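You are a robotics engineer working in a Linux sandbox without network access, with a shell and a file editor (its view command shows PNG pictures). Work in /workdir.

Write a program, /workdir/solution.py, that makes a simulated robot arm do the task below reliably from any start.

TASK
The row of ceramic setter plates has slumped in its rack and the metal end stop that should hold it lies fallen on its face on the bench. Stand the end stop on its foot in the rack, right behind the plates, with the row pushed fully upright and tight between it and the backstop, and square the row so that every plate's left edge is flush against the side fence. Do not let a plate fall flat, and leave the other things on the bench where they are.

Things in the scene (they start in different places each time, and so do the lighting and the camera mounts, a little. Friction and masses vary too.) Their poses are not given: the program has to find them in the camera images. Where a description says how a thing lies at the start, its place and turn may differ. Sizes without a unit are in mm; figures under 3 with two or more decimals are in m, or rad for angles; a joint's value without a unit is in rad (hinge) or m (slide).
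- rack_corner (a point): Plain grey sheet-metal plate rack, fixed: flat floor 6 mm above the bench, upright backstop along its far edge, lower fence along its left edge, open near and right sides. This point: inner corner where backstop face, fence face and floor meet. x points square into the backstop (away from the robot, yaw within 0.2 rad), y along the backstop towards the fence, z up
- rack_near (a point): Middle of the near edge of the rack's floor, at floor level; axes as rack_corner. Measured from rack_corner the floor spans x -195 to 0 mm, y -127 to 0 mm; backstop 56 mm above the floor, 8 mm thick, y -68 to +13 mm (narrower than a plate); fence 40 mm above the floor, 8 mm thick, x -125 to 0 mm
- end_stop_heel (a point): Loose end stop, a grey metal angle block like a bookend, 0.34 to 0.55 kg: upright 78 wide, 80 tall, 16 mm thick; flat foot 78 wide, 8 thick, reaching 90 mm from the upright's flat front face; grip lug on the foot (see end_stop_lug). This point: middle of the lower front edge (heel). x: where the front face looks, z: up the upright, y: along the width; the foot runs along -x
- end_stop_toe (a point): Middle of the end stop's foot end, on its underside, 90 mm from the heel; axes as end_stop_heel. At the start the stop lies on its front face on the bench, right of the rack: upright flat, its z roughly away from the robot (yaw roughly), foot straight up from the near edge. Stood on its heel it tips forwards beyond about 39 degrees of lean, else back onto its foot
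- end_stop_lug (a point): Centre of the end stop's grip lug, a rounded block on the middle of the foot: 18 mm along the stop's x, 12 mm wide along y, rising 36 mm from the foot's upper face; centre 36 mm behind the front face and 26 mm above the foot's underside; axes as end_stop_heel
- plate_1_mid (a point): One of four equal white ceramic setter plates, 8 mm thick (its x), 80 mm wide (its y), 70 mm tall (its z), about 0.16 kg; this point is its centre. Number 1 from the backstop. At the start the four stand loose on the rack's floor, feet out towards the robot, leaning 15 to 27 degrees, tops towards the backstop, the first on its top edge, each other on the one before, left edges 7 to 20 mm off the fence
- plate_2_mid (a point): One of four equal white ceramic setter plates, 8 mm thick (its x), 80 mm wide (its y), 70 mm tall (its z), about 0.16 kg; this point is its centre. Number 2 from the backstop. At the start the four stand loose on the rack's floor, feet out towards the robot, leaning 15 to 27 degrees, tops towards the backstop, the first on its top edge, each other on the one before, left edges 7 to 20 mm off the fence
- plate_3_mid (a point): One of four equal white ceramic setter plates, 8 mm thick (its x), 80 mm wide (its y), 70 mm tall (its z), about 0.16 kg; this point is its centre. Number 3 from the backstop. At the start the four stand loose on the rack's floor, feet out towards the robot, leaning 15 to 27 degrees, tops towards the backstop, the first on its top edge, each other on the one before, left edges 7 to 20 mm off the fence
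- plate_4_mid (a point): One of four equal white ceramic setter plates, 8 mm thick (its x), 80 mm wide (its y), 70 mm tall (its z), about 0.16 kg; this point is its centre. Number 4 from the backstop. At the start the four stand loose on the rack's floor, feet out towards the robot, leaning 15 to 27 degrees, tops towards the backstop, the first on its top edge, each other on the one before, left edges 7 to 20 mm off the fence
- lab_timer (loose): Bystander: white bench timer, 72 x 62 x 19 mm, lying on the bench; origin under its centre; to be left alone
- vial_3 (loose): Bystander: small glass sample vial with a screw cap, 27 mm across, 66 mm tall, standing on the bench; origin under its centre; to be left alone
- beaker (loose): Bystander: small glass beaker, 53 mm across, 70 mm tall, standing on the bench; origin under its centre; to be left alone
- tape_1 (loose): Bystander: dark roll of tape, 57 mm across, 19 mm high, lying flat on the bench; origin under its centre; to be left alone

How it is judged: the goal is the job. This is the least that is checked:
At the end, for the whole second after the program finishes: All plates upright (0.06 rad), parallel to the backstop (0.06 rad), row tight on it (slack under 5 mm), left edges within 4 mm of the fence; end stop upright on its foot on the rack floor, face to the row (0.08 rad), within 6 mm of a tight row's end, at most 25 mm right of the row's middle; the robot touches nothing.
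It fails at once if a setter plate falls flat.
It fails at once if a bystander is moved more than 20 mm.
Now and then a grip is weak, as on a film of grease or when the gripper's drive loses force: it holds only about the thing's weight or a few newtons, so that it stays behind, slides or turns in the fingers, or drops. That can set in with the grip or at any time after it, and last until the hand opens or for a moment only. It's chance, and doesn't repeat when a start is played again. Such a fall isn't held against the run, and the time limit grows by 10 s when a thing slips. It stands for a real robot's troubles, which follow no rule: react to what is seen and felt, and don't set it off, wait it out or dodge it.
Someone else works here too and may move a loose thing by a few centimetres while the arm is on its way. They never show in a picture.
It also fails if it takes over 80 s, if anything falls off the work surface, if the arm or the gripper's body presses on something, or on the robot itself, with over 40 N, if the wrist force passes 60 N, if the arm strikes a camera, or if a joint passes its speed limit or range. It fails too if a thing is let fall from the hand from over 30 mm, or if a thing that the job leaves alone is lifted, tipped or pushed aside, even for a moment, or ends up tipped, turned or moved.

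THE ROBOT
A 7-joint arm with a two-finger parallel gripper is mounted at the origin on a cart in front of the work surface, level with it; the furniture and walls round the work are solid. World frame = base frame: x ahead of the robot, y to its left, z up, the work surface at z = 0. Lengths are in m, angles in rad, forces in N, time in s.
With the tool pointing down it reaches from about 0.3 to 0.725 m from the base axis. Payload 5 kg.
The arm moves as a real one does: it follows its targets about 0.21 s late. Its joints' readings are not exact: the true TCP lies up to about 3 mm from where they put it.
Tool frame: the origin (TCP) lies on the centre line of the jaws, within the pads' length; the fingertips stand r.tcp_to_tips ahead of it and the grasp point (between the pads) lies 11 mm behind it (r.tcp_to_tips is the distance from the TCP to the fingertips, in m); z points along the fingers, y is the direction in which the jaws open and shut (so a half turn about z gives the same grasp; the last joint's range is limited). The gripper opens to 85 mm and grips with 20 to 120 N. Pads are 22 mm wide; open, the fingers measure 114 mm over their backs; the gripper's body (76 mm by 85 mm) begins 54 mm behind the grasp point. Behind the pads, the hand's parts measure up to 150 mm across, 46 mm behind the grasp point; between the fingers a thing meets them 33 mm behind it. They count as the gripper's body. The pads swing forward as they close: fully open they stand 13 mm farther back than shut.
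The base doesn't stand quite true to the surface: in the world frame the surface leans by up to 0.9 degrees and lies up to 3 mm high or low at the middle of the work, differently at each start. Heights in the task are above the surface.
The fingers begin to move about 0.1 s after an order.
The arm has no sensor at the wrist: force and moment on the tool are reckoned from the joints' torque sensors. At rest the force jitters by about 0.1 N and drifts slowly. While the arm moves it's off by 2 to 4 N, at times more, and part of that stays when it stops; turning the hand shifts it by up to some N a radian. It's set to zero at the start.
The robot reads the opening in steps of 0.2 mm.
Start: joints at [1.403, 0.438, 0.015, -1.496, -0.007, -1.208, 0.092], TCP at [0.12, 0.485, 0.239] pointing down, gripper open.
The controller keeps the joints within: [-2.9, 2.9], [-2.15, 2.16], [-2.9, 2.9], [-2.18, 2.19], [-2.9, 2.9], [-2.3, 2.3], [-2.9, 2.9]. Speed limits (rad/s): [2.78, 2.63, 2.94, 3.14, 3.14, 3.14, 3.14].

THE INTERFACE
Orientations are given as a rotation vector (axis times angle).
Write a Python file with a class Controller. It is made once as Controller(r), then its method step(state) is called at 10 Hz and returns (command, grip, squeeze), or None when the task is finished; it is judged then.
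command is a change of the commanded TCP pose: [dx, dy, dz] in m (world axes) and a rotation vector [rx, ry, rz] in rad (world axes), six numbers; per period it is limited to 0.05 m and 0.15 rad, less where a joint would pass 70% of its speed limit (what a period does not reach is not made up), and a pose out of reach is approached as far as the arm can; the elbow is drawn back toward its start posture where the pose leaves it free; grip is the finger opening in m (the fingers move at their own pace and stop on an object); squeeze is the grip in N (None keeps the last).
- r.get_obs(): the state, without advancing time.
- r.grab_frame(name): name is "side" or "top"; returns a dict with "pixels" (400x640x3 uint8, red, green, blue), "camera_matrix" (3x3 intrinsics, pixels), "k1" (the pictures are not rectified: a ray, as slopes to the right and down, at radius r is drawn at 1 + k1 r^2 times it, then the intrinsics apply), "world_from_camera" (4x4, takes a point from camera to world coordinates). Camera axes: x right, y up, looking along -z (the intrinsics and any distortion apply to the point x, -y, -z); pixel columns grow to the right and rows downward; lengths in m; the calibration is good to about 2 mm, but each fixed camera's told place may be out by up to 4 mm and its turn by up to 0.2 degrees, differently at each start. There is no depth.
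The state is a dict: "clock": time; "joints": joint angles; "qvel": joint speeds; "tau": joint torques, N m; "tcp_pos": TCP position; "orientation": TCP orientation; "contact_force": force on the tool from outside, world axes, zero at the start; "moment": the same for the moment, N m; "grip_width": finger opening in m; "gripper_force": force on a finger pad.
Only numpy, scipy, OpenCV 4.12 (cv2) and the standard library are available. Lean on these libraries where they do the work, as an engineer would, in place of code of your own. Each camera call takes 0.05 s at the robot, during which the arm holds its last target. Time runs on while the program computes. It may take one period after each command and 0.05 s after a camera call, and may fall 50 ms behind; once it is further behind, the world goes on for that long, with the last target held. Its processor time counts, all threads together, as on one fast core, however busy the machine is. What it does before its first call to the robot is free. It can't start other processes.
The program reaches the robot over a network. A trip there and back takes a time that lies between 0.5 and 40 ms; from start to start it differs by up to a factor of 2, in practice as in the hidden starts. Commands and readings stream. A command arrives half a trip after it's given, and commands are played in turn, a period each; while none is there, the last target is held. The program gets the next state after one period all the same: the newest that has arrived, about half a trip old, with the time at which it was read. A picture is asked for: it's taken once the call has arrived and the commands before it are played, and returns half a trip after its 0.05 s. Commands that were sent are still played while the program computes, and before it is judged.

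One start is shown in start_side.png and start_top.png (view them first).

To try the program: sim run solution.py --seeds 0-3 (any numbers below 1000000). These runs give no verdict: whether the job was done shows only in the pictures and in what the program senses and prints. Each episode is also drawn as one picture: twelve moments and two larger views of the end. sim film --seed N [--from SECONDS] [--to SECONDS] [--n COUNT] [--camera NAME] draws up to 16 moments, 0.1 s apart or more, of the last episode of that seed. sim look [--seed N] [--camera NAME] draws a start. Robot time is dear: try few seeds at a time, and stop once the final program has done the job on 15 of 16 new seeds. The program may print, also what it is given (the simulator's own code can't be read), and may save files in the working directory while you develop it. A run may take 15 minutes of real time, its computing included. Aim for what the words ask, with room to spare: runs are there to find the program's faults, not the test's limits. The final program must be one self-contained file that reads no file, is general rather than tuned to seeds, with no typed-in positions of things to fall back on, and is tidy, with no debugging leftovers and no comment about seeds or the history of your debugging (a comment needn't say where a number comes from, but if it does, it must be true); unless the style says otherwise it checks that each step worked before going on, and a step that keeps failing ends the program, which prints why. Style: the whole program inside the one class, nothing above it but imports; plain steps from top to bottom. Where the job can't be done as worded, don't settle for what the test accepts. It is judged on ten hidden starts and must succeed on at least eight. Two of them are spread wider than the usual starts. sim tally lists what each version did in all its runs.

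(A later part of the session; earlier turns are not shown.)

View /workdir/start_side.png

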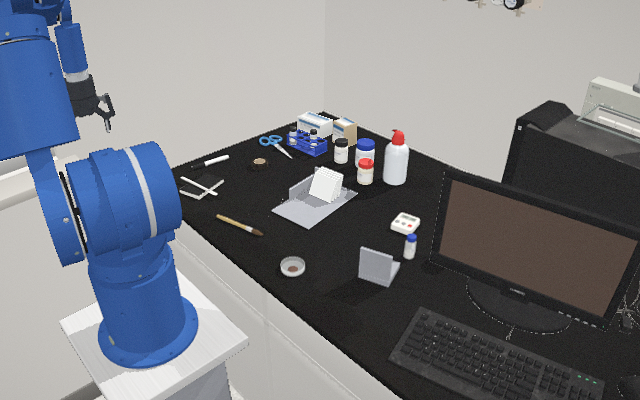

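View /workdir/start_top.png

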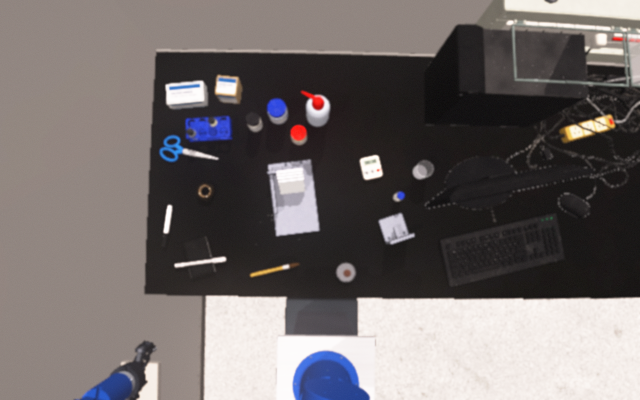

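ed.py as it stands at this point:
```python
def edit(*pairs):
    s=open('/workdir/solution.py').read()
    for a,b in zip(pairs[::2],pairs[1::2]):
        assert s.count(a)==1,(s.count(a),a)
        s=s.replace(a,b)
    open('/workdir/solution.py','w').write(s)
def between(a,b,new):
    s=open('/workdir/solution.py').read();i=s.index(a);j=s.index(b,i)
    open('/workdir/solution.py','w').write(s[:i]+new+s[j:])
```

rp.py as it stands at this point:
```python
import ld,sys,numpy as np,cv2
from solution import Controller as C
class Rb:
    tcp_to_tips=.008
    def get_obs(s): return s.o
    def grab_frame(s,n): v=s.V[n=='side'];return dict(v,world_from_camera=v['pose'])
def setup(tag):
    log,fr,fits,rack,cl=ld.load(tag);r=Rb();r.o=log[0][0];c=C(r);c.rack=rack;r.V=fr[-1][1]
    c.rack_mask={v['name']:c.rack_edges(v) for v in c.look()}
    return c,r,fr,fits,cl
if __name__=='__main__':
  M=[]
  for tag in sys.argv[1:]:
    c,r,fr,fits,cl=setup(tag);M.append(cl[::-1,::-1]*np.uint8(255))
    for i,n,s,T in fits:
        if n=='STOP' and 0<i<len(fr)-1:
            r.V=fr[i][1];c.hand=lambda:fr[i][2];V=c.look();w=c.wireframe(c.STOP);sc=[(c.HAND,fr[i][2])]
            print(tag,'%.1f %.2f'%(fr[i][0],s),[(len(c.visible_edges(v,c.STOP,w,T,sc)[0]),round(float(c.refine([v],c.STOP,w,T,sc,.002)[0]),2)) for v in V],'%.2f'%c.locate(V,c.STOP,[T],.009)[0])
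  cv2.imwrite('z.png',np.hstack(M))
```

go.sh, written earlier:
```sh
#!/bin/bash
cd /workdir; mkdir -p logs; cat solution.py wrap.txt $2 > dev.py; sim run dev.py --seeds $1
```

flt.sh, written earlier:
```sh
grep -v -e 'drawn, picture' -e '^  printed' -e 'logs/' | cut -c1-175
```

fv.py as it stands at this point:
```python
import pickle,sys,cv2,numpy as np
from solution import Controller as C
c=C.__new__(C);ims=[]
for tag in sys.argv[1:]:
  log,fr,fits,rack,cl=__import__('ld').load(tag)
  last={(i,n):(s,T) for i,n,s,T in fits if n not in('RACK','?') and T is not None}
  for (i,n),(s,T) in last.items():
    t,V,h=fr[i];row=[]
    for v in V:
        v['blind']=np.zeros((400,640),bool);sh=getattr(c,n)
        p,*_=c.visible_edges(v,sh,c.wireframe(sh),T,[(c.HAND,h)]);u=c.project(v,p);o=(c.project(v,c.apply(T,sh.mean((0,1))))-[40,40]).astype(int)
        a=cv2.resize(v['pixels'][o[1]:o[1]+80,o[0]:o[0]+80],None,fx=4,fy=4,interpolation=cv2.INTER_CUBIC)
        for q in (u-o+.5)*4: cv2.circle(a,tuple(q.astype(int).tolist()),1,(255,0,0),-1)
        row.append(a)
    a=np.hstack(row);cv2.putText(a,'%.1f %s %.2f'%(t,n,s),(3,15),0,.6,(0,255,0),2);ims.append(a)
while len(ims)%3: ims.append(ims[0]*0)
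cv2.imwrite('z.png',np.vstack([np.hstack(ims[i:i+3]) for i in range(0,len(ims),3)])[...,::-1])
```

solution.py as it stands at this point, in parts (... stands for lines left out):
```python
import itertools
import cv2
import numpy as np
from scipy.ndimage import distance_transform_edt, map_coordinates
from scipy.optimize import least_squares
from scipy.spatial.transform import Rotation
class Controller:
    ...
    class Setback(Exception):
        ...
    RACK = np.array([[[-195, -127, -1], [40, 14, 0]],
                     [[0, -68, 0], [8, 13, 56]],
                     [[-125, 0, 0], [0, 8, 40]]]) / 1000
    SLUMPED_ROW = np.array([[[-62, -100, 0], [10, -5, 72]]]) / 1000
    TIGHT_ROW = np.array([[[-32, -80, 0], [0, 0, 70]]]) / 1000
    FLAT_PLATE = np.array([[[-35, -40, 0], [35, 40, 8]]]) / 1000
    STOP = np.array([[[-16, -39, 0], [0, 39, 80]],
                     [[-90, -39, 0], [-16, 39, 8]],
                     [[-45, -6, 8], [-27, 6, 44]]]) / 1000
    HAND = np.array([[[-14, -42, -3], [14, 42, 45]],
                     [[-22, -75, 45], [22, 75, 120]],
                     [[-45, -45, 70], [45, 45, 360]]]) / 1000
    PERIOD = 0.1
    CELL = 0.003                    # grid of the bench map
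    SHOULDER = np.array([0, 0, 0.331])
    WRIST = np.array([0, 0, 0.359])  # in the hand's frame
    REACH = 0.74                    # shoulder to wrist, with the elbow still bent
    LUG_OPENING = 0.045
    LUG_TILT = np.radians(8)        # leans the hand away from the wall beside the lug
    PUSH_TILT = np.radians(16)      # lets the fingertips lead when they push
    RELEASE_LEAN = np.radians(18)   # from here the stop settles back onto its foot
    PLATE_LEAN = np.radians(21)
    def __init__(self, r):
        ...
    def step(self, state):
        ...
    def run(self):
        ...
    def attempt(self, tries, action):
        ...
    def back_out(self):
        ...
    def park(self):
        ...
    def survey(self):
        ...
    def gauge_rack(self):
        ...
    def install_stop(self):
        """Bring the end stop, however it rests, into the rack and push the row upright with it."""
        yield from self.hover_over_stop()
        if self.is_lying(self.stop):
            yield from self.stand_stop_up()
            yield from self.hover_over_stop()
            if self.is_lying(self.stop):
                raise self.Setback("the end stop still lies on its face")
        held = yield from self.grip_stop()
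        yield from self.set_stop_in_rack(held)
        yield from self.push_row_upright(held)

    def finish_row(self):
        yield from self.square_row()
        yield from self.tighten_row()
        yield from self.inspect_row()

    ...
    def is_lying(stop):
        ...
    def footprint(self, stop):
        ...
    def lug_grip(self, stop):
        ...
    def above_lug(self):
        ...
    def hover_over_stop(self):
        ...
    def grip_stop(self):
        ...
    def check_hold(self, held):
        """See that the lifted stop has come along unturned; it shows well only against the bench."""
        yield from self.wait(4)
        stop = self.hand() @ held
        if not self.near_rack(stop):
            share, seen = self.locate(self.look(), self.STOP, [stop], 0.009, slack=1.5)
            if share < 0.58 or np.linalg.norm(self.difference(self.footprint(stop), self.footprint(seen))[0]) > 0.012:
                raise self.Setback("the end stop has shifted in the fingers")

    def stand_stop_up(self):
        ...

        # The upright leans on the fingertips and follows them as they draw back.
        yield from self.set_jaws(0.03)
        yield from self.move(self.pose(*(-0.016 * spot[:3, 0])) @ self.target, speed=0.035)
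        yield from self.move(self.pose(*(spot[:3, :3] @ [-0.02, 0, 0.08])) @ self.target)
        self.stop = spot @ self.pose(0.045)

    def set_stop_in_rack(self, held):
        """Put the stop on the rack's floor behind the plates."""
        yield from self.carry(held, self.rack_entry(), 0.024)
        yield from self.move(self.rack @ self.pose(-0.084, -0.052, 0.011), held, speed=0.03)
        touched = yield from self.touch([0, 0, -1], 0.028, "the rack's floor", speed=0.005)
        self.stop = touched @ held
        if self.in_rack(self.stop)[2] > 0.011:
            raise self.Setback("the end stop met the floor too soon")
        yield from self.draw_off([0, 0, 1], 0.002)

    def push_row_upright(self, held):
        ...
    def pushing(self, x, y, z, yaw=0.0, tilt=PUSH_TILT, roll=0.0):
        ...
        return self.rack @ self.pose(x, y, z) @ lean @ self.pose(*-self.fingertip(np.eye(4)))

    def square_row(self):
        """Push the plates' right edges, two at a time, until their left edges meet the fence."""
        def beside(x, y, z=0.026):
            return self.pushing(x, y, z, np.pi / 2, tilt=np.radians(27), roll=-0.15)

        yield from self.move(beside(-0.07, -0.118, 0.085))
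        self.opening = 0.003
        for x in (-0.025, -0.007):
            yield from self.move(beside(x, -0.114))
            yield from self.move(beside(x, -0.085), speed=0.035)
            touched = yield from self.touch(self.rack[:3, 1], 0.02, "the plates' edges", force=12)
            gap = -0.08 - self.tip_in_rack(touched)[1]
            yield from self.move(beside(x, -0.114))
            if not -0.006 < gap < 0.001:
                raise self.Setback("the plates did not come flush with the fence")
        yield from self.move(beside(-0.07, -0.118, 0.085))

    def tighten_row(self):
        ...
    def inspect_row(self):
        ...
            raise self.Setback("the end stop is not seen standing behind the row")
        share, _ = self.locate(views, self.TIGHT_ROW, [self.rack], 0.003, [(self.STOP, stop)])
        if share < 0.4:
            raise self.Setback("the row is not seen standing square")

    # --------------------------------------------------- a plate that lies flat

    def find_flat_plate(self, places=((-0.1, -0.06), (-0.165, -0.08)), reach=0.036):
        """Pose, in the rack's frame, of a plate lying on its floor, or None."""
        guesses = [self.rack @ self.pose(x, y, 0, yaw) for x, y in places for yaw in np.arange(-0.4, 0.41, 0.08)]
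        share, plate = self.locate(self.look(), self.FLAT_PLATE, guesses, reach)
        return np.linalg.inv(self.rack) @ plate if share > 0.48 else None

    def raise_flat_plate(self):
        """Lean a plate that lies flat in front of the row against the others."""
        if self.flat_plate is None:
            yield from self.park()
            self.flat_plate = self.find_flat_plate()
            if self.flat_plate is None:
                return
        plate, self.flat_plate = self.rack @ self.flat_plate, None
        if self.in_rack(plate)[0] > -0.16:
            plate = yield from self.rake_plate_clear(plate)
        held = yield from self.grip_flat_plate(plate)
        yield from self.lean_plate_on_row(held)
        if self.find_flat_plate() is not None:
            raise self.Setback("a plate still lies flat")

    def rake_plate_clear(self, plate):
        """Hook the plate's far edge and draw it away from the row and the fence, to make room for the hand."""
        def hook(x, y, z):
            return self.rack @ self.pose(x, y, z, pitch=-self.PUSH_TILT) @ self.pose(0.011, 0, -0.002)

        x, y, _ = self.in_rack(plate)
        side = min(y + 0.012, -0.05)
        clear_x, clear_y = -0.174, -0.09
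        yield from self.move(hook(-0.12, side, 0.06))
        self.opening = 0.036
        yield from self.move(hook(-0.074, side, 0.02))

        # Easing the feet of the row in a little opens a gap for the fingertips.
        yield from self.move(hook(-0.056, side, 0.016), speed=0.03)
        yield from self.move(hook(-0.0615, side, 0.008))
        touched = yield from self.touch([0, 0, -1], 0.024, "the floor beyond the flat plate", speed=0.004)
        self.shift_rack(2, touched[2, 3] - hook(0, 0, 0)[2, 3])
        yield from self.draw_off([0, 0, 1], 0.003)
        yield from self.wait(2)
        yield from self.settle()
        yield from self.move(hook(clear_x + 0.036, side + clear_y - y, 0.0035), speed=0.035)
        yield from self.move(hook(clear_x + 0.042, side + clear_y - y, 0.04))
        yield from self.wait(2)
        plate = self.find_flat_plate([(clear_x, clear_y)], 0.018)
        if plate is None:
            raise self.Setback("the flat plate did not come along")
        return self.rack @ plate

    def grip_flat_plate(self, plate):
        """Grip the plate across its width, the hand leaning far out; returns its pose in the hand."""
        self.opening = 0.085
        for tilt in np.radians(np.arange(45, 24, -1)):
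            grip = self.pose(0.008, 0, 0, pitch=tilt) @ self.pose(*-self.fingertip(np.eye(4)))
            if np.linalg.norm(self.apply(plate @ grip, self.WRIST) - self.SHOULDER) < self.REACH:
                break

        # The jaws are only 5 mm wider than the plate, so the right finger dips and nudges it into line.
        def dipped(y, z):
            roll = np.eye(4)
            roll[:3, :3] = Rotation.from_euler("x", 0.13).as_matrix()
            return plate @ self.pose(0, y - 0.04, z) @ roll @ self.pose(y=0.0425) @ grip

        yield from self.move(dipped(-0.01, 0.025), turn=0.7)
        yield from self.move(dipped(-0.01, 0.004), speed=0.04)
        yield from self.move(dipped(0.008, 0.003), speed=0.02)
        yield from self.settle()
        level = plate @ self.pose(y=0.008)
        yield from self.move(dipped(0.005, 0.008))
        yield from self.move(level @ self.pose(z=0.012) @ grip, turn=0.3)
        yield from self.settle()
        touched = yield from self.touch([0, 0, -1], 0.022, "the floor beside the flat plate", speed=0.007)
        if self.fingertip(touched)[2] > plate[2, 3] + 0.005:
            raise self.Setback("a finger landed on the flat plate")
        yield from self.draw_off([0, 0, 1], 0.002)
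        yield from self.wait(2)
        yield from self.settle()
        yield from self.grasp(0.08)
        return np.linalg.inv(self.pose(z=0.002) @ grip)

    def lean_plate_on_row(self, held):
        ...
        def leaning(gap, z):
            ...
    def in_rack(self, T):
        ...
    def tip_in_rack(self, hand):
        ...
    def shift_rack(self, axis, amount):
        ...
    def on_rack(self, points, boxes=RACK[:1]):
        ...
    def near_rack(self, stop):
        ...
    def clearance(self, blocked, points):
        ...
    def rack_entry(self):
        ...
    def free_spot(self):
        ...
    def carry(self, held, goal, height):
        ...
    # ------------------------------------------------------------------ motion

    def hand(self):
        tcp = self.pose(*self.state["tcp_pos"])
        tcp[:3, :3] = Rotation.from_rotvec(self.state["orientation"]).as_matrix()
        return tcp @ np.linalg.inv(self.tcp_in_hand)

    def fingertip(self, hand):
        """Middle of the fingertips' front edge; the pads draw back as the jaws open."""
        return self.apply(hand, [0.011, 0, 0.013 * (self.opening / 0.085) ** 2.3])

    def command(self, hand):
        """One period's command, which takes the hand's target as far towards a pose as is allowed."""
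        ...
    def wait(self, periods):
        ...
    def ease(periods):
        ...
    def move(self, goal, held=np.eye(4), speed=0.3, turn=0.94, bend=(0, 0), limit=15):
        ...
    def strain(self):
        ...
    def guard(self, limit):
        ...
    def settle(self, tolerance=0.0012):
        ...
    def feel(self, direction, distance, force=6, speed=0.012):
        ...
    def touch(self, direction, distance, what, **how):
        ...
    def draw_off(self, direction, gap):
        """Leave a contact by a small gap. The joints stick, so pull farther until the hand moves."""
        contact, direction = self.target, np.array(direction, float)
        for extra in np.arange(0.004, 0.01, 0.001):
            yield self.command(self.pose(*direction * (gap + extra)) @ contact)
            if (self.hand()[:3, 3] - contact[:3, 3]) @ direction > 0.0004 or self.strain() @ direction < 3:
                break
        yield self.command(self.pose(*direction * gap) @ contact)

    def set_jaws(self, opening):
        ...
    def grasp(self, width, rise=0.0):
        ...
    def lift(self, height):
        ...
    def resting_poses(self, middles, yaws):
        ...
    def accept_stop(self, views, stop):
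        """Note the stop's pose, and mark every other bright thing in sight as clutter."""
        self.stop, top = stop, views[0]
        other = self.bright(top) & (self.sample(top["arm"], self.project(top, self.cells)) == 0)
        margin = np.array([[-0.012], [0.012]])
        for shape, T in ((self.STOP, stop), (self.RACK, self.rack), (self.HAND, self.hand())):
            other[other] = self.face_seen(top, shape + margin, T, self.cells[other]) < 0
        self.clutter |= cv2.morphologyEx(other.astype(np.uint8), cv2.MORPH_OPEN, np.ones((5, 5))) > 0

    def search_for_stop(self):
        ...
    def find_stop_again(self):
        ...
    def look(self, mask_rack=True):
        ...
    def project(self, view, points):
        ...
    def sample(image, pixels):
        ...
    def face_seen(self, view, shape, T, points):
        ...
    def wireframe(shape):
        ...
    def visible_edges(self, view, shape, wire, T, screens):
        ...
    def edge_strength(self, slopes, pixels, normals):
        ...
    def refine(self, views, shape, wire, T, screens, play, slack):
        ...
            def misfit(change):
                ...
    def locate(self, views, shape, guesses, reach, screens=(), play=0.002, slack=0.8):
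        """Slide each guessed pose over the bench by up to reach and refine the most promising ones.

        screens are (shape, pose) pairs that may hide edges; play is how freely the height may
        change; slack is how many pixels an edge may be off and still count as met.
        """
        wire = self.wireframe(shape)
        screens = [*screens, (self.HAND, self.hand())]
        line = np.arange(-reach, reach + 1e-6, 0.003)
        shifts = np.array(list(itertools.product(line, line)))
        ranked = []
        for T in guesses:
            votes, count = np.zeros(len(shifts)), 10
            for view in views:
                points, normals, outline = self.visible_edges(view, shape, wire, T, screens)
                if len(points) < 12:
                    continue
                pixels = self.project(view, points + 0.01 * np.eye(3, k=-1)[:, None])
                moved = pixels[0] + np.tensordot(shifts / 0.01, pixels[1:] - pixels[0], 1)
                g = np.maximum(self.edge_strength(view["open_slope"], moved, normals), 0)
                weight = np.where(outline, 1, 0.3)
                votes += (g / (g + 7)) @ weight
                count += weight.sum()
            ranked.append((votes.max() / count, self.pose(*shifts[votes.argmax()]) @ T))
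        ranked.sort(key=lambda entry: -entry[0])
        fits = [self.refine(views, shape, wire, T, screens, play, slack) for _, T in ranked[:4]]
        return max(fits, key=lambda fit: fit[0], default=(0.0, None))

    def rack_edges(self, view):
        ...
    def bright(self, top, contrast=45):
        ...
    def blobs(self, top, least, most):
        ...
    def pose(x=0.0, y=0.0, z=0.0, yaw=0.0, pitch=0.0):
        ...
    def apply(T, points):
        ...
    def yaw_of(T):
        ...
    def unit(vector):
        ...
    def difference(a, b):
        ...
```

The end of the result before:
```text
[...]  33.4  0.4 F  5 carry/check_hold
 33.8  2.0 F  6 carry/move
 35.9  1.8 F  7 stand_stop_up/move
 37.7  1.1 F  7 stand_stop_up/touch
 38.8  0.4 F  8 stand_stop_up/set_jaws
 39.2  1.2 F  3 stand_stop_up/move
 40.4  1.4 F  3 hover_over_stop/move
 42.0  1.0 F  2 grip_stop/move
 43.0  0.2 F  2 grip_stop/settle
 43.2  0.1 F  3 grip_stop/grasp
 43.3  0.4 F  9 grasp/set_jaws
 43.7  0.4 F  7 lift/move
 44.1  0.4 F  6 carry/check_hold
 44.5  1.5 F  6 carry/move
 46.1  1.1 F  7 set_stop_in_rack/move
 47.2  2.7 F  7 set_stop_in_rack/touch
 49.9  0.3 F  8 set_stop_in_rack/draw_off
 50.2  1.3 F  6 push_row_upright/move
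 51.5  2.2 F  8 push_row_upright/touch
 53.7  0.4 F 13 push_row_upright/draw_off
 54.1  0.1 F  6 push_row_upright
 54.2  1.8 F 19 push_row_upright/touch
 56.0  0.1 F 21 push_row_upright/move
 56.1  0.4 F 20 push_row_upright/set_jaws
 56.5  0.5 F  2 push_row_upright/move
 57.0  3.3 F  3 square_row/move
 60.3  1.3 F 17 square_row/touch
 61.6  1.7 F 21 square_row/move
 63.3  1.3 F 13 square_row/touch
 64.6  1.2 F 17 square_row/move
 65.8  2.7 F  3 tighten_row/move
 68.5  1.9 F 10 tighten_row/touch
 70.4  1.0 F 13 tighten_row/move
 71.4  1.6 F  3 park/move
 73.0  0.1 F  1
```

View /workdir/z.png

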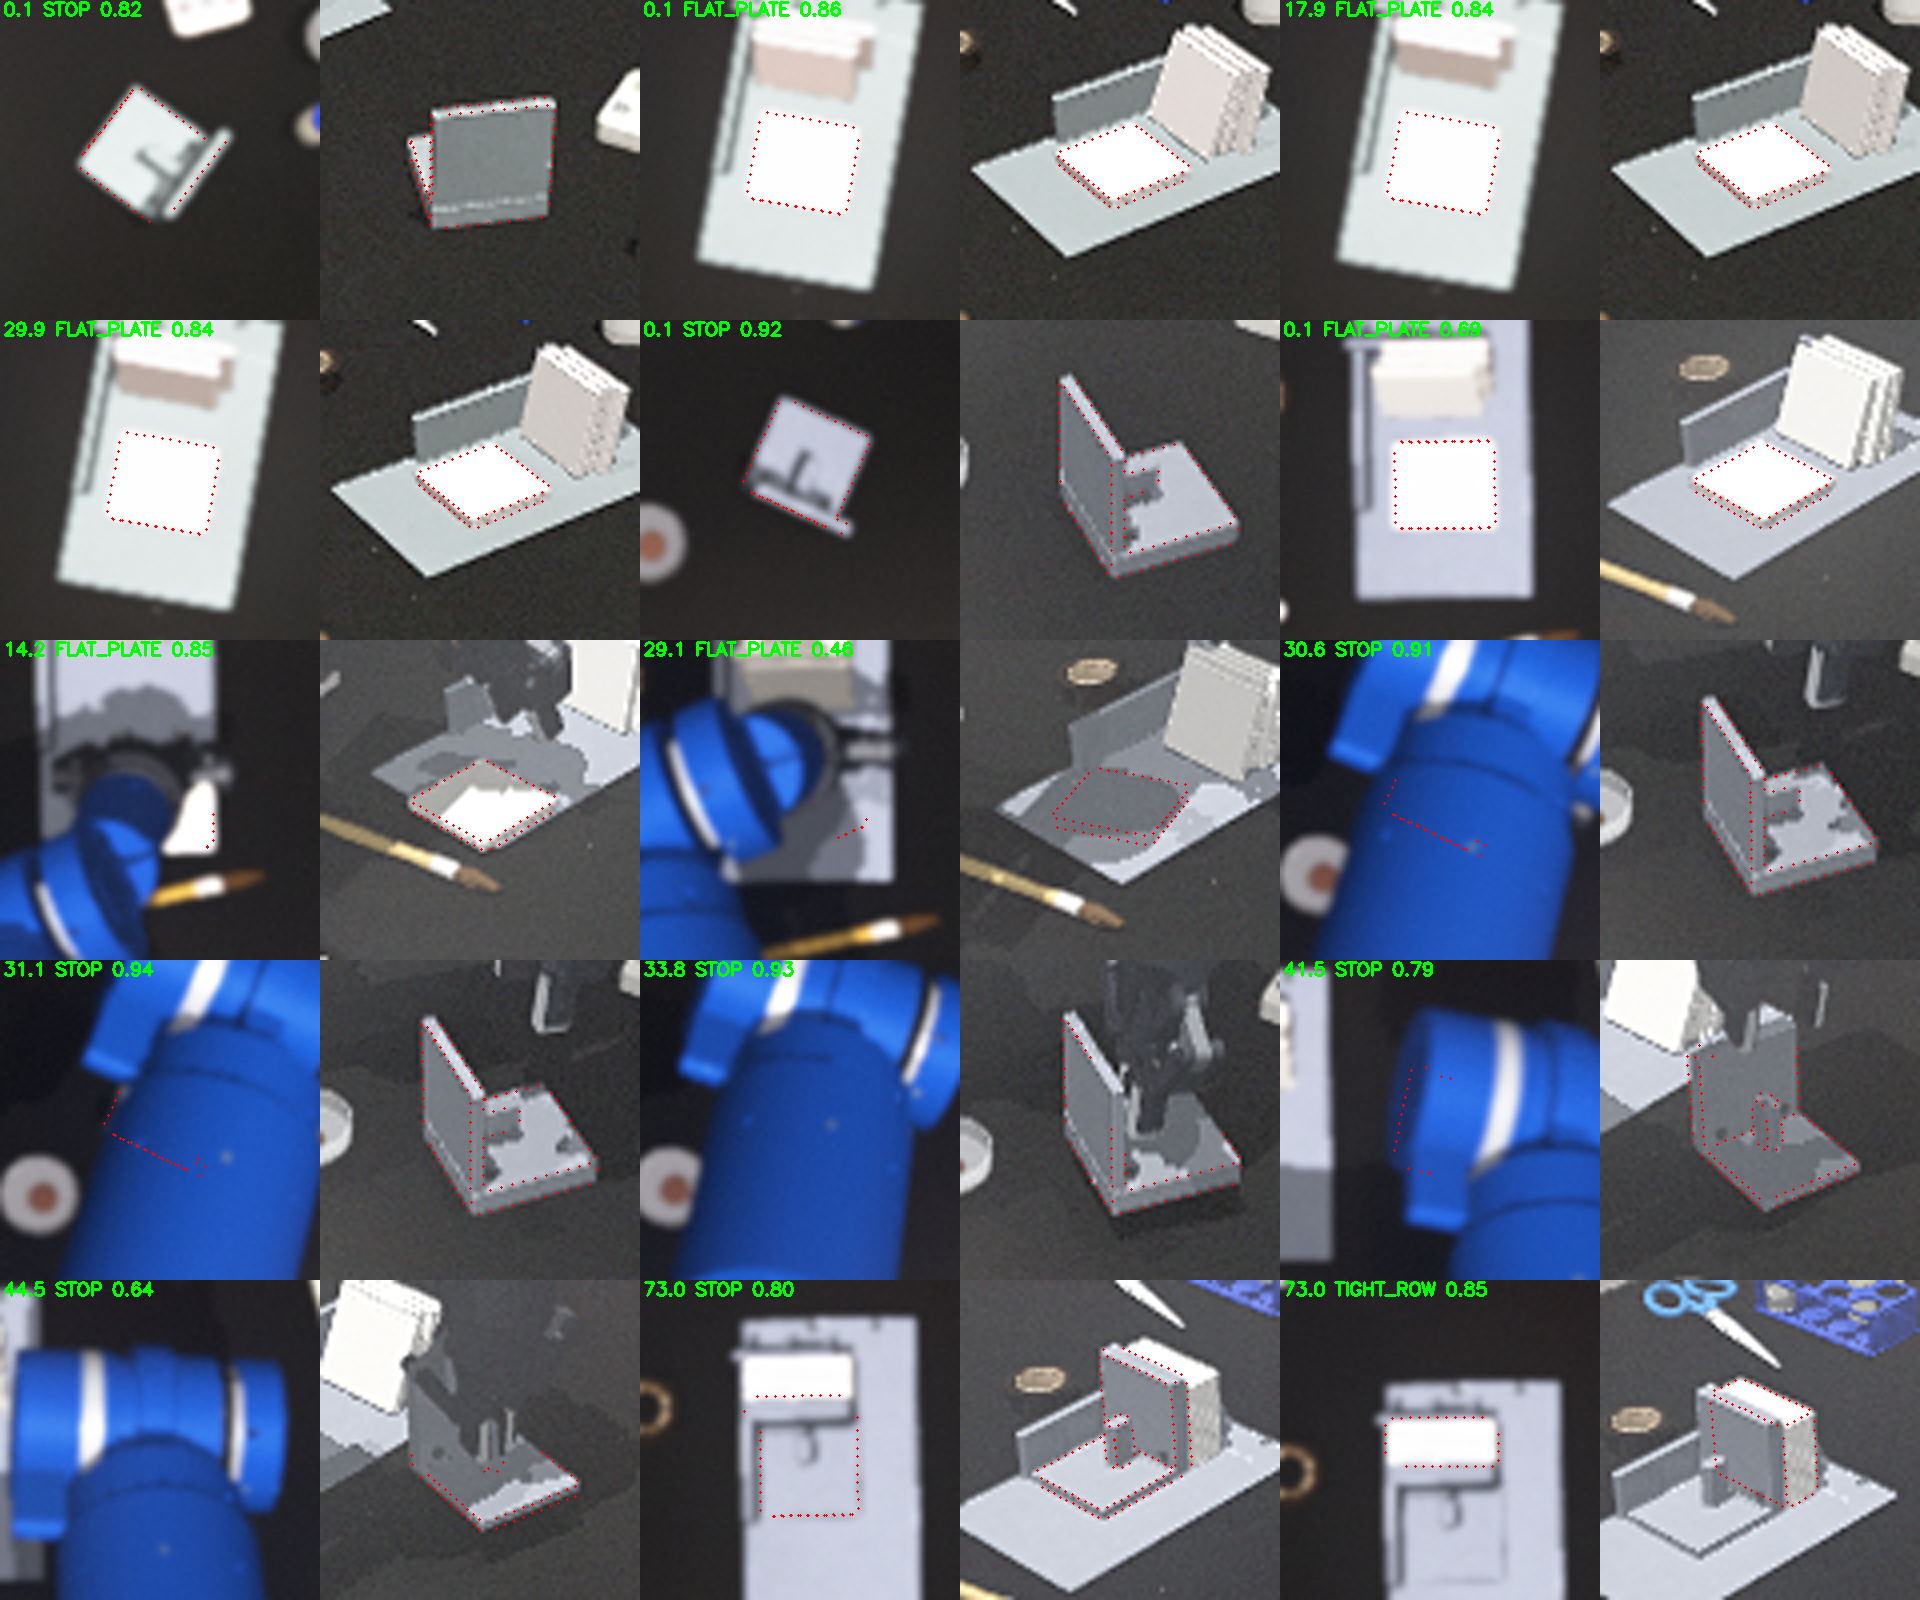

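```bash
cd /workdir; python3 - <<'E'
from ed import *
between("        yield from self.move(hook(-0.12, side, 0.06))","        yield from self.move(hook(clear_x + 0.036",'''        beyond = min(x + 0.042, -0.059)
        yield from self.move(hook(-0.12, side, 0.06))
        self.opening = 0.036
        yield from self.move(hook(beyond - 0.012, side, 0.02))

        # Easing the feet of the row in a little opens a gap for the fingertips.
        yield from self.move(hook(beyond + 0.004, side, 0.016), speed=0.03)
        yield from self.move(hook(beyond, side, 0.007))
        touched = yield from self.touch([0, 0, -1], 0.024, "the floor beyond the flat plate", speed=0.005)
        self.shift_rack(2, touched[2, 3] - hook(0, 0, 0)[2, 3])

        # No pause here: the shoulder must keep turning the same way, or the fingertips dip.
        yield from self.draw_off([0, 0, 1], 0.0035)
''')
between('''        touched = yield from self.touch([0, 0, -1], 0.022, "the floor beside''',"        yield from self.grasp(0.08)",'''        touched = yield from self.feel([0, 0, -1], 0.01, speed=0.007)
        if touched is not None:
            if self.fingertip(touched)[2] > plate[2, 3] + 0.004:
                raise self.Setback("a finger landed on the flat plate")
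            yield from self.draw_off([0, 0, 1], 0.0015)
        yield from self.settle()
''')
edit("for extra in np.arange(0.004, 0.01, 0.001):","for extra in (0.004, 0.004, 0.004, 0.005, 0.007, 0.009):",
"reach=0.036):","reach=0.036, needed=0.48):","if share > 0.48 else","if share > needed else",
"        if self.find_flat_plate() is not None:","        if self.find_flat_plate(needed=0.62) is not None:  # the arm's shadow has edges too",
"        yield from self.move(beside(-0.07, -0.118, 0.085))\n        self.opening","        half_turned = self.pushing(-0.06, -0.125, 0.08, yaw=1.0, tilt=np.radians(24))\n        yield from self.move(half_turned)\n        self.opening",
"self.move(beside(-0.07, -0.118, 0.085))","self.move(half_turned)","beside(x, -0.085)","beside(x, -0.084)",
"-0.052, 0.011)","-0.051, 0.011)",
"        yield from self.inspect_row()","        if self.state[\"clock\"] < self.LAST_LOOK:\n            yield from self.inspect_row()",
"    CELL =","    LAST_LOOK = 75.0                # later than this the checks by touch have to do\n    CELL =",
"(self.HAND, self.hand())]","(self.hand_shape(), self.hand())]","(self.HAND, self.hand())):","(self.hand_shape(), self.hand())):",
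"    def fingertip(self",'''    def hand_shape(self):
        """Boxes round the pads, the links, the knuckles and the body."""
        half = self.state["grip_width"] / 2
        return np.array([[[-x, -y, low], [x, y, high]] for x, y, low, high in (
            (0.014, half + 0.014, -0.003, 0.036), (0.021, half + 0.034, 0.036, 0.056),
            (0.022, 0.072, 0.056, 0.12), (0.045, 0.045, 0.07, 0.36))])

    def fingertip(self''')
between("    HAND = ","\n    PERIOD","")
import rp,numpy as np,cv2,itertools
for tag in '0.49648 0.49973 0.46146 0.46324 0.46381'.split():
    c,r,fr,fits,cl=rp.setup(tag);c.state=dict(c.state,grip_width=.01)
    for i,n,s,T in fits:
        if n=='STOP' and T[2,3]>.02 and not c.is_lying(T):
            h=fr[i][2];c.hand=lambda:h;out=[];piv=h@c.pose(z=.012)
            sw=lambda a:piv@c.pose(pitch=np.radians(a))@np.linalg.inv(piv)@T
            for a in (-1,20,30,45,60,75):
                v=dict(fr[-1][1][1]);im=v['pixels'].copy()
                for sh,P,col in((c.STOP,sw(a),125),(c.hand_shape()*[.8,.8,1],h,55),(c.STOP[1:2][:a>50],sw(a),125)):
                    for b in sh: cv2.fillConvexPoly(im,cv2.convexHull((16*c.project(v,c.apply(P,list(itertools.product(*b.T))))).astype('i4')),(col,)*3,8,4)
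                v['pixels']=im;r.V=[fr[i][1][0],v] if a>=0 else fr[i][1];V=c.look()
                sh,S=c.locate(V,c.STOP,[T],.009,slack=1.5);out.append('%d: %.2f %2.0f alt %.2f'%(a,sh,1e3*np.linalg.norm((c.footprint(S)-c.footprint(T))[:3,3]),c.locate(V,c.STOP,[sw(55),sw(70)],.009,slack=1.5)[0]))
            print(tag,out)
E
sed -i 's/c.HAND/c.hand_shape()/; s/^c=C.__new__(C);/c=C.__new__(C);c.state={"grip_width":.02};/' fv.py rp.py
```

```text
0.49648 ['-1: 0.88  4 alt 0.41', '20: 0.59 12 alt 0.32', '30: 0.27 15 alt 0.46', '45: 0.00  7 alt 0.54', '60: 0.49 19 alt 0.57', '75: 0.52 12 alt 0.73']
0.49648 ['-1: 0.85  1 alt 0.47', '20: 0.58 11 alt 0.36', '30: 0.28 13 alt 0.45', '45: 0.15  9 alt 0.51', '60: 0.52 18 alt 0.60', '75: 0.58 12 alt 0.71']
0.49973 ['-1: 0.82  2 alt 0.34', '20: 0.57 11 alt 0.43', '30: 0.30 14 alt 0.46', '45: 0.34 20 alt 0.54', '60: 0.59 18 alt 0.58', '75: 0.46 10 alt 0.71']
0.46146 ['-1: 0.84  0 alt 0.27', '20: 0.67 11 alt 0.38', '30: 0.34 11 alt 0.45', '45: 0.20 13 alt 0.52', '60: 0.54 16 alt 0.68', '75: 0.50  8 alt 0.72']
0.46324 ['-1: 0.89  0 alt 0.44', '20: 0.60 13 alt 0.41', '30: 0.46 16 alt 0.53', '45: 0.34 18 alt 0.50', '60: 0.49 15 alt 0.68', '75: 0.49  9 alt 0.72']
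0.46381 ['-1: 0.66  0 alt 0.49', '20: 0.32  8 alt 0.41', '30: 0.27  6 alt 0.49', '45: 0.17 21 alt 0.56', '60: 0.15 15 alt 0.63', '75: 0.32  9 alt 0.78']
```

```bash
cd /workdir; sed -i 's/share < 0.58 or/share < 0.6 or/' solution.py; ./go.sh 15 | sh flt.sh;./go.sh 32 | sh flt.sh
cat > drop.txt <<'E'
B2=Controller
class Controller(B2):
    done=False
    def step(s,st):
        c=super().step(st)
        if c and s.held_width and not s.done and 'set_stop_in_rack' in s.where() and s.in_rack(s.hand())[1]>(-.135 if s.rack[1,3]>.2 else -.09): s.done=st['clock'];s.P('DROP',s.in_rack(s.hand())*1e3)
        if c and s.done and st['clock']<s.done+.25: return c[0],.03,c[2]
        return c
E
./go.sh 5-6 drop.txt | sh flt.sh
```

```text
seed 15: ran (53.26 s, 0.57 s of it while the program computed)
  peaks (forces smoothed over 0.04 s; joint_speed as a share of its limit): {'wrist_N': 32.25, 'joint_speed': 0.58}
      0.1   see STOP 0.82 [ 568.5 -152.2   -3.6] yaw 0.90 lying rack [ -62.2 -361.2   -9.6] 1.085
      0.1   see FLAT_PLATE 0.86 [582.8 155.5   5.9] yaw -0.18  rack [-104.6  -56.1   -0.1] 0.008
      5.8 feel [ 1.  -0.2  0. ] after 12.8 tip [-124.2    4.    28. ] F [-0.9 -0.4 -0.1  3.1  8.4 12. ]
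      5.8 shift x 0.8
     11.3 feel [ 0  0 -1] after 9.7 tip [-41.4 -50.    3.2] F [-0.3 -0.1  0.1  0.5  8.7 14.2]
     11.3 shift z -2.7
     14.8   see FLAT_PLATE 0.79 [511.4 139.5   3.3] yaw -0.20  rack [-172.6  -84.9   -0. ] -0.014
     20.9 feel [ 0  0 -1] None tip [-164.5  -77.     1.5] F [-0.7 -0.4  0.4  0.2  0.7 -0. ]
     25.9 feel [ 0  0 -1] after 5.7 tip [-31.4 -58.   30.8] F [-0.7 -0.3  0.5  1.9  7.7  9.4]
     27.5   see FLAT_PLATE 0.71 [604.5 159.2   3.3] yaw -0.14  rack [-84.7 -48.5  -0. ] 0.048
    27.5 s, raise_flat_plate: a plate still lies flat.
     30.2   see FLAT_PLATE 0.87 [598.3 152.2   3.2] yaw -0.18  rack [-89.5 -56.5  -0.1] 0.007
     34.5 feel [ 0  0 -1] after -0.2 tip [-37.8 -50.   13.1] F [-0.6 -0.5  2.9  6.7  9.3 11.7]
     34.5 shift z 7.2
     38.1   see FLAT_PLATE 0.44 [525.3 147.4  10.6] yaw -0.19  rack [-160.3  -74.6    0. ] -0.009
    38.1 s, raise_flat_plate: the flat plate did not come along.
     41.3   see FLAT_PLATE 0.80 [599.2 155.   10.5] yaw -0.15  rack [-89.2 -53.6  -0.1] 0.031
     46.8 feel [ 0  0 -1] after 6.7 tip [-37.8 -50.    6.2] F [-1.  -0.8 -0.7  3.4  7.1 10.1]
     46.8 shift z 0.3
     50.5   see FLAT_PLATE 0.46 [527.4 145.4  10.9] yaw -0.13  rack [-157.9  -76.2    0. ] 0.052
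    50.5 s, raise_flat_plate: the flat plate did not come along.
    Giving up: the flat plate did not come along.
    maxF 31 at 21.7 raise_flat_plate/lean_plate_on_row/lift/move
    0.45672 q4 -1.84..-0.66 q6 -1.86..-0.16 q7 0.09..0.85
1 run
seed 32: stopped at 80.00 s: out of time (80.0 s, 3.48 s of it while the program computed)
  peaks (forces smoothed over 0.04 s; joint_speed as a share of its limit): {'wrist_N': 50.66, 'joint_speed': 0.65}
      0.1   see STOP 0.81 [ 465.4 -105.5   -1.3] yaw 0.14 lying rack [-225.5 -241.6   -7.3] 0.213
      0.1   see FLAT_PLATE 0.84 [599.5  67.8   6. ] yaw -0.07  rack [-104.8  -58.7    0. ] 0.007
      5.6 feel [ 1.  -0.1  0. ] after 10.7 tip [-126.3    4.    28. ] F [-0.7 -0.5  0.1  2.8  7.3 12.2]
      5.6 shift x -1.3
     10.5 feel [ 0  0 -1] after 6.5 tip [-41.6 -50.    6.4] F [ 1.8  0.6  0.5  8.  15.4 20.1]
     10.5 shift z 0.5
     14.1   see FLAT_PLATE 0.85 [530.5  44.9   6.5] yaw -0.06  rack [-170.6  -86.7   -0. ] 0.015
     20.2 feel [ 0  0 -1] None tip [-162.7  -78.6    1.5] F [-0.4  0.   0.1 -0.  -0.3  0.1]
     25.1 feel [ 0  0 -1] after 3.0 tip [-30.8 -58.   33.9] F [ 0.4  1.   0.8  3.7  7.8 11.1]
     26.8   see FLAT_PLATE 0.40 [544.8  70.1   6.5] yaw 0.38  rack [-158.2  -60.5    0. ] 0.450
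     27.9   see STOP 0.91 [ 464.2 -105.8   -0.9] yaw 0.14 lying rack [-225.5 -241.9   -7.3] 0.219
     31.2   see STOP 0.90 [465.6 -99.3  22.4] yaw 0.13 lying rack [-224.6 -235.3   16. ] 0.209
     34.9 feel [ 0  0 -1] after 2.4 tip [-158.9 -204.1   46.5] F [-3.3 -0.4 -0.7  3.4 13.3 16.2]
     37.6   see STOP 0.72 [539.5 -54.8  -0.7] yaw 1.17  rack [-154.2 -185.5   -7.2] 1.249
     41.1   see STOP 0.84 [545.5 -47.9  28.6] yaw 1.18  rack [-148.7 -178.1   22.1] 1.255
     46.7 feel [ 0  0 -1] after 14.9 tip [-111.1  -51.    16.6] F [-0.1  0.2 -0.1  0.2 12.7 16.5]
    48.3 s, install_stop: the hand met something on its way.
     50.2 feel [ 0  0 -1] after 7.6 tip [-77.9 -49.4  17. ] F [-0.8 -0.2 -0.1 11.1 44.7 55.3]
     54.3   see STOP 0.48 [ 711.6 -220.2    1.4] yaw 1.38 lying rack [  29.8 -337.5   -5.1] 1.450
     54.3   see STOP 0.42 [603.8  41.2   6.4] yaw 1.60 lying rack [-97.2 -84.9  -0. ] 1.670
    61.0 s, install_stop: the jaws did not close on what they should.
     62.6   see STOP 0.53 [ 718.3 -219.3   -0.9] yaw 1.44 lying rack [  36.4 -336.2   -7.3] 1.519
     62.6   see STOP 0.53 [ 718.3 -219.3   -0.9] yaw 1.44 lying rack [  36.4 -336.2   -7.3] 1.519
     65.9   see STOP 0.48 [ 711.7 -220.3    1.4] yaw 1.38 lying rack [  29.9 -337.6   -5.1] 1.453
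     65.9   see STOP 0.40 [602.7  41.2   6.5] yaw 1.60 lying rack [-98.4 -85.   -0. ] 1.676
    72.7 s, install_stop: the jaws did not close on what they should.
     74.3   see STOP 0.53 [ 719.2 -219.3   -0.9] yaw 1.45 lying rack [  37.3 -336.1   -7.3] 1.527
     74.3   see STOP 0.53 [ 719.2 -219.3   -0.9] yaw 1.45 lying rack [  37.3 -336.1   -7.3] 1.527
     77.6   see STOP 0.49 [ 711.7 -220.2    1.4] yaw 1.38 lying rack [  29.9 -337.6   -5. ] 1.453
     77.6   see STOP 0.37 [602.   41.3   6.5] yaw 1.58 lying rack [-99.  -84.9  -0. ] 1.650
1 run
seed 5: stopped at 17.06 s: the arm or the gripper's body pressed on something with over 40 N (arm wrist1 on monitor_c6) (17.06 s, 0.78 s of it while the program computed)
  peaks (forces smoothed over 0.04 s; joint_speed as a share of its limit): {'wrist_N': 35.95, 'joint_speed': 0.4}
      0.1   see STOP 0.95 [ 424.9 -153.6   -3.9] yaw -0.36 lying rack [-199.3 -454.1   -9.9] -0.265
      0.1   see FLAT_PLATE 0.14 [582.4 248.4   6. ] yaw 0.06  rack [-79.7 -39.3  -0. ] 0.156
      6.0 feel [ 1.  -0.1  0. ] after 13.2 tip [-123.8    4.    28. ] F [-0.9 -1.1  2.6  6.1 11.6 16.1]
      6.0 shift x 1.2
      8.9   see STOP 0.93 [ 426.1 -154.2   -3.9] yaw -0.36 lying rack [-199.2 -454.6   -9.9] -0.269
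     11.6   see STOP 0.93 [ 423.8 -157.6   23. ] yaw -0.38 lying rack [-201.2 -458.3   17. ] -0.285
     16.4 feel [ 0  0 -1] after 3.4 tip [-113.  -278.4   43. ] F [-0.6 -0.  -0.1  3.   9.8 14. ]
seed 6: stopped at 23.89 s: the force at the wrist passed 60 N (23.89 s, 0.85 s of it while the program computed)
  peaks (forces smoothed over 0.04 s; joint_speed as a share of its limit): {'wrist_N': 65.94, 'joint_speed': 0.46}
      0.1   see STOP 0.81 [ 358.6 -284.8    1.9] yaw 0.09 lying rack [-251.  -379.    -4.1] 0.143
      0.1   see FLAT_PLATE 0.25 [527.2  43.9   6. ] yaw -0.07  rack [-99.5 -42.1  -0. ] -0.019
      5.8 feel [ 1.  -0.1  0. ] after 11.7 tip [-125.3    4.    28. ] F [ 1.1  0.2  1.7  4.6  9.9 14.8]
      5.8 shift x -0.3
      8.5   see STOP 0.90 [ 358.  -284.3    1.8] yaw 0.09 lying rack [-251.3 -378.5   -4.2] 0.142
     11.3   see STOP 0.88 [ 357.  -287.    28.7] yaw 0.08 lying rack [-252.1 -381.3   22.7] 0.135
     15.8 feel [ 0  0 -1] after 7.6 tip [-139.1 -231.3   44.5] F [-0.3  0.5 -0.4  1.7  7.4 11.7]
     18.5   see STOP 0.70 [ 484.  -131.9    1.9] yaw 0.99  rack [-133.2 -219.9   -4.1] 1.044
     18.5   see STOP 0.70 [ 484.  -131.9    1.9] yaw 0.99  rack [-133.2 -219.9   -4.1] 1.044
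     21.6   see STOP 0.85 [ 483.9 -132.    30.6] yaw 1.00  rack [-133.3 -220.    24.6] 1.047
     23.3 DROP [-133.8  -87.5   45.4]
2 run
```

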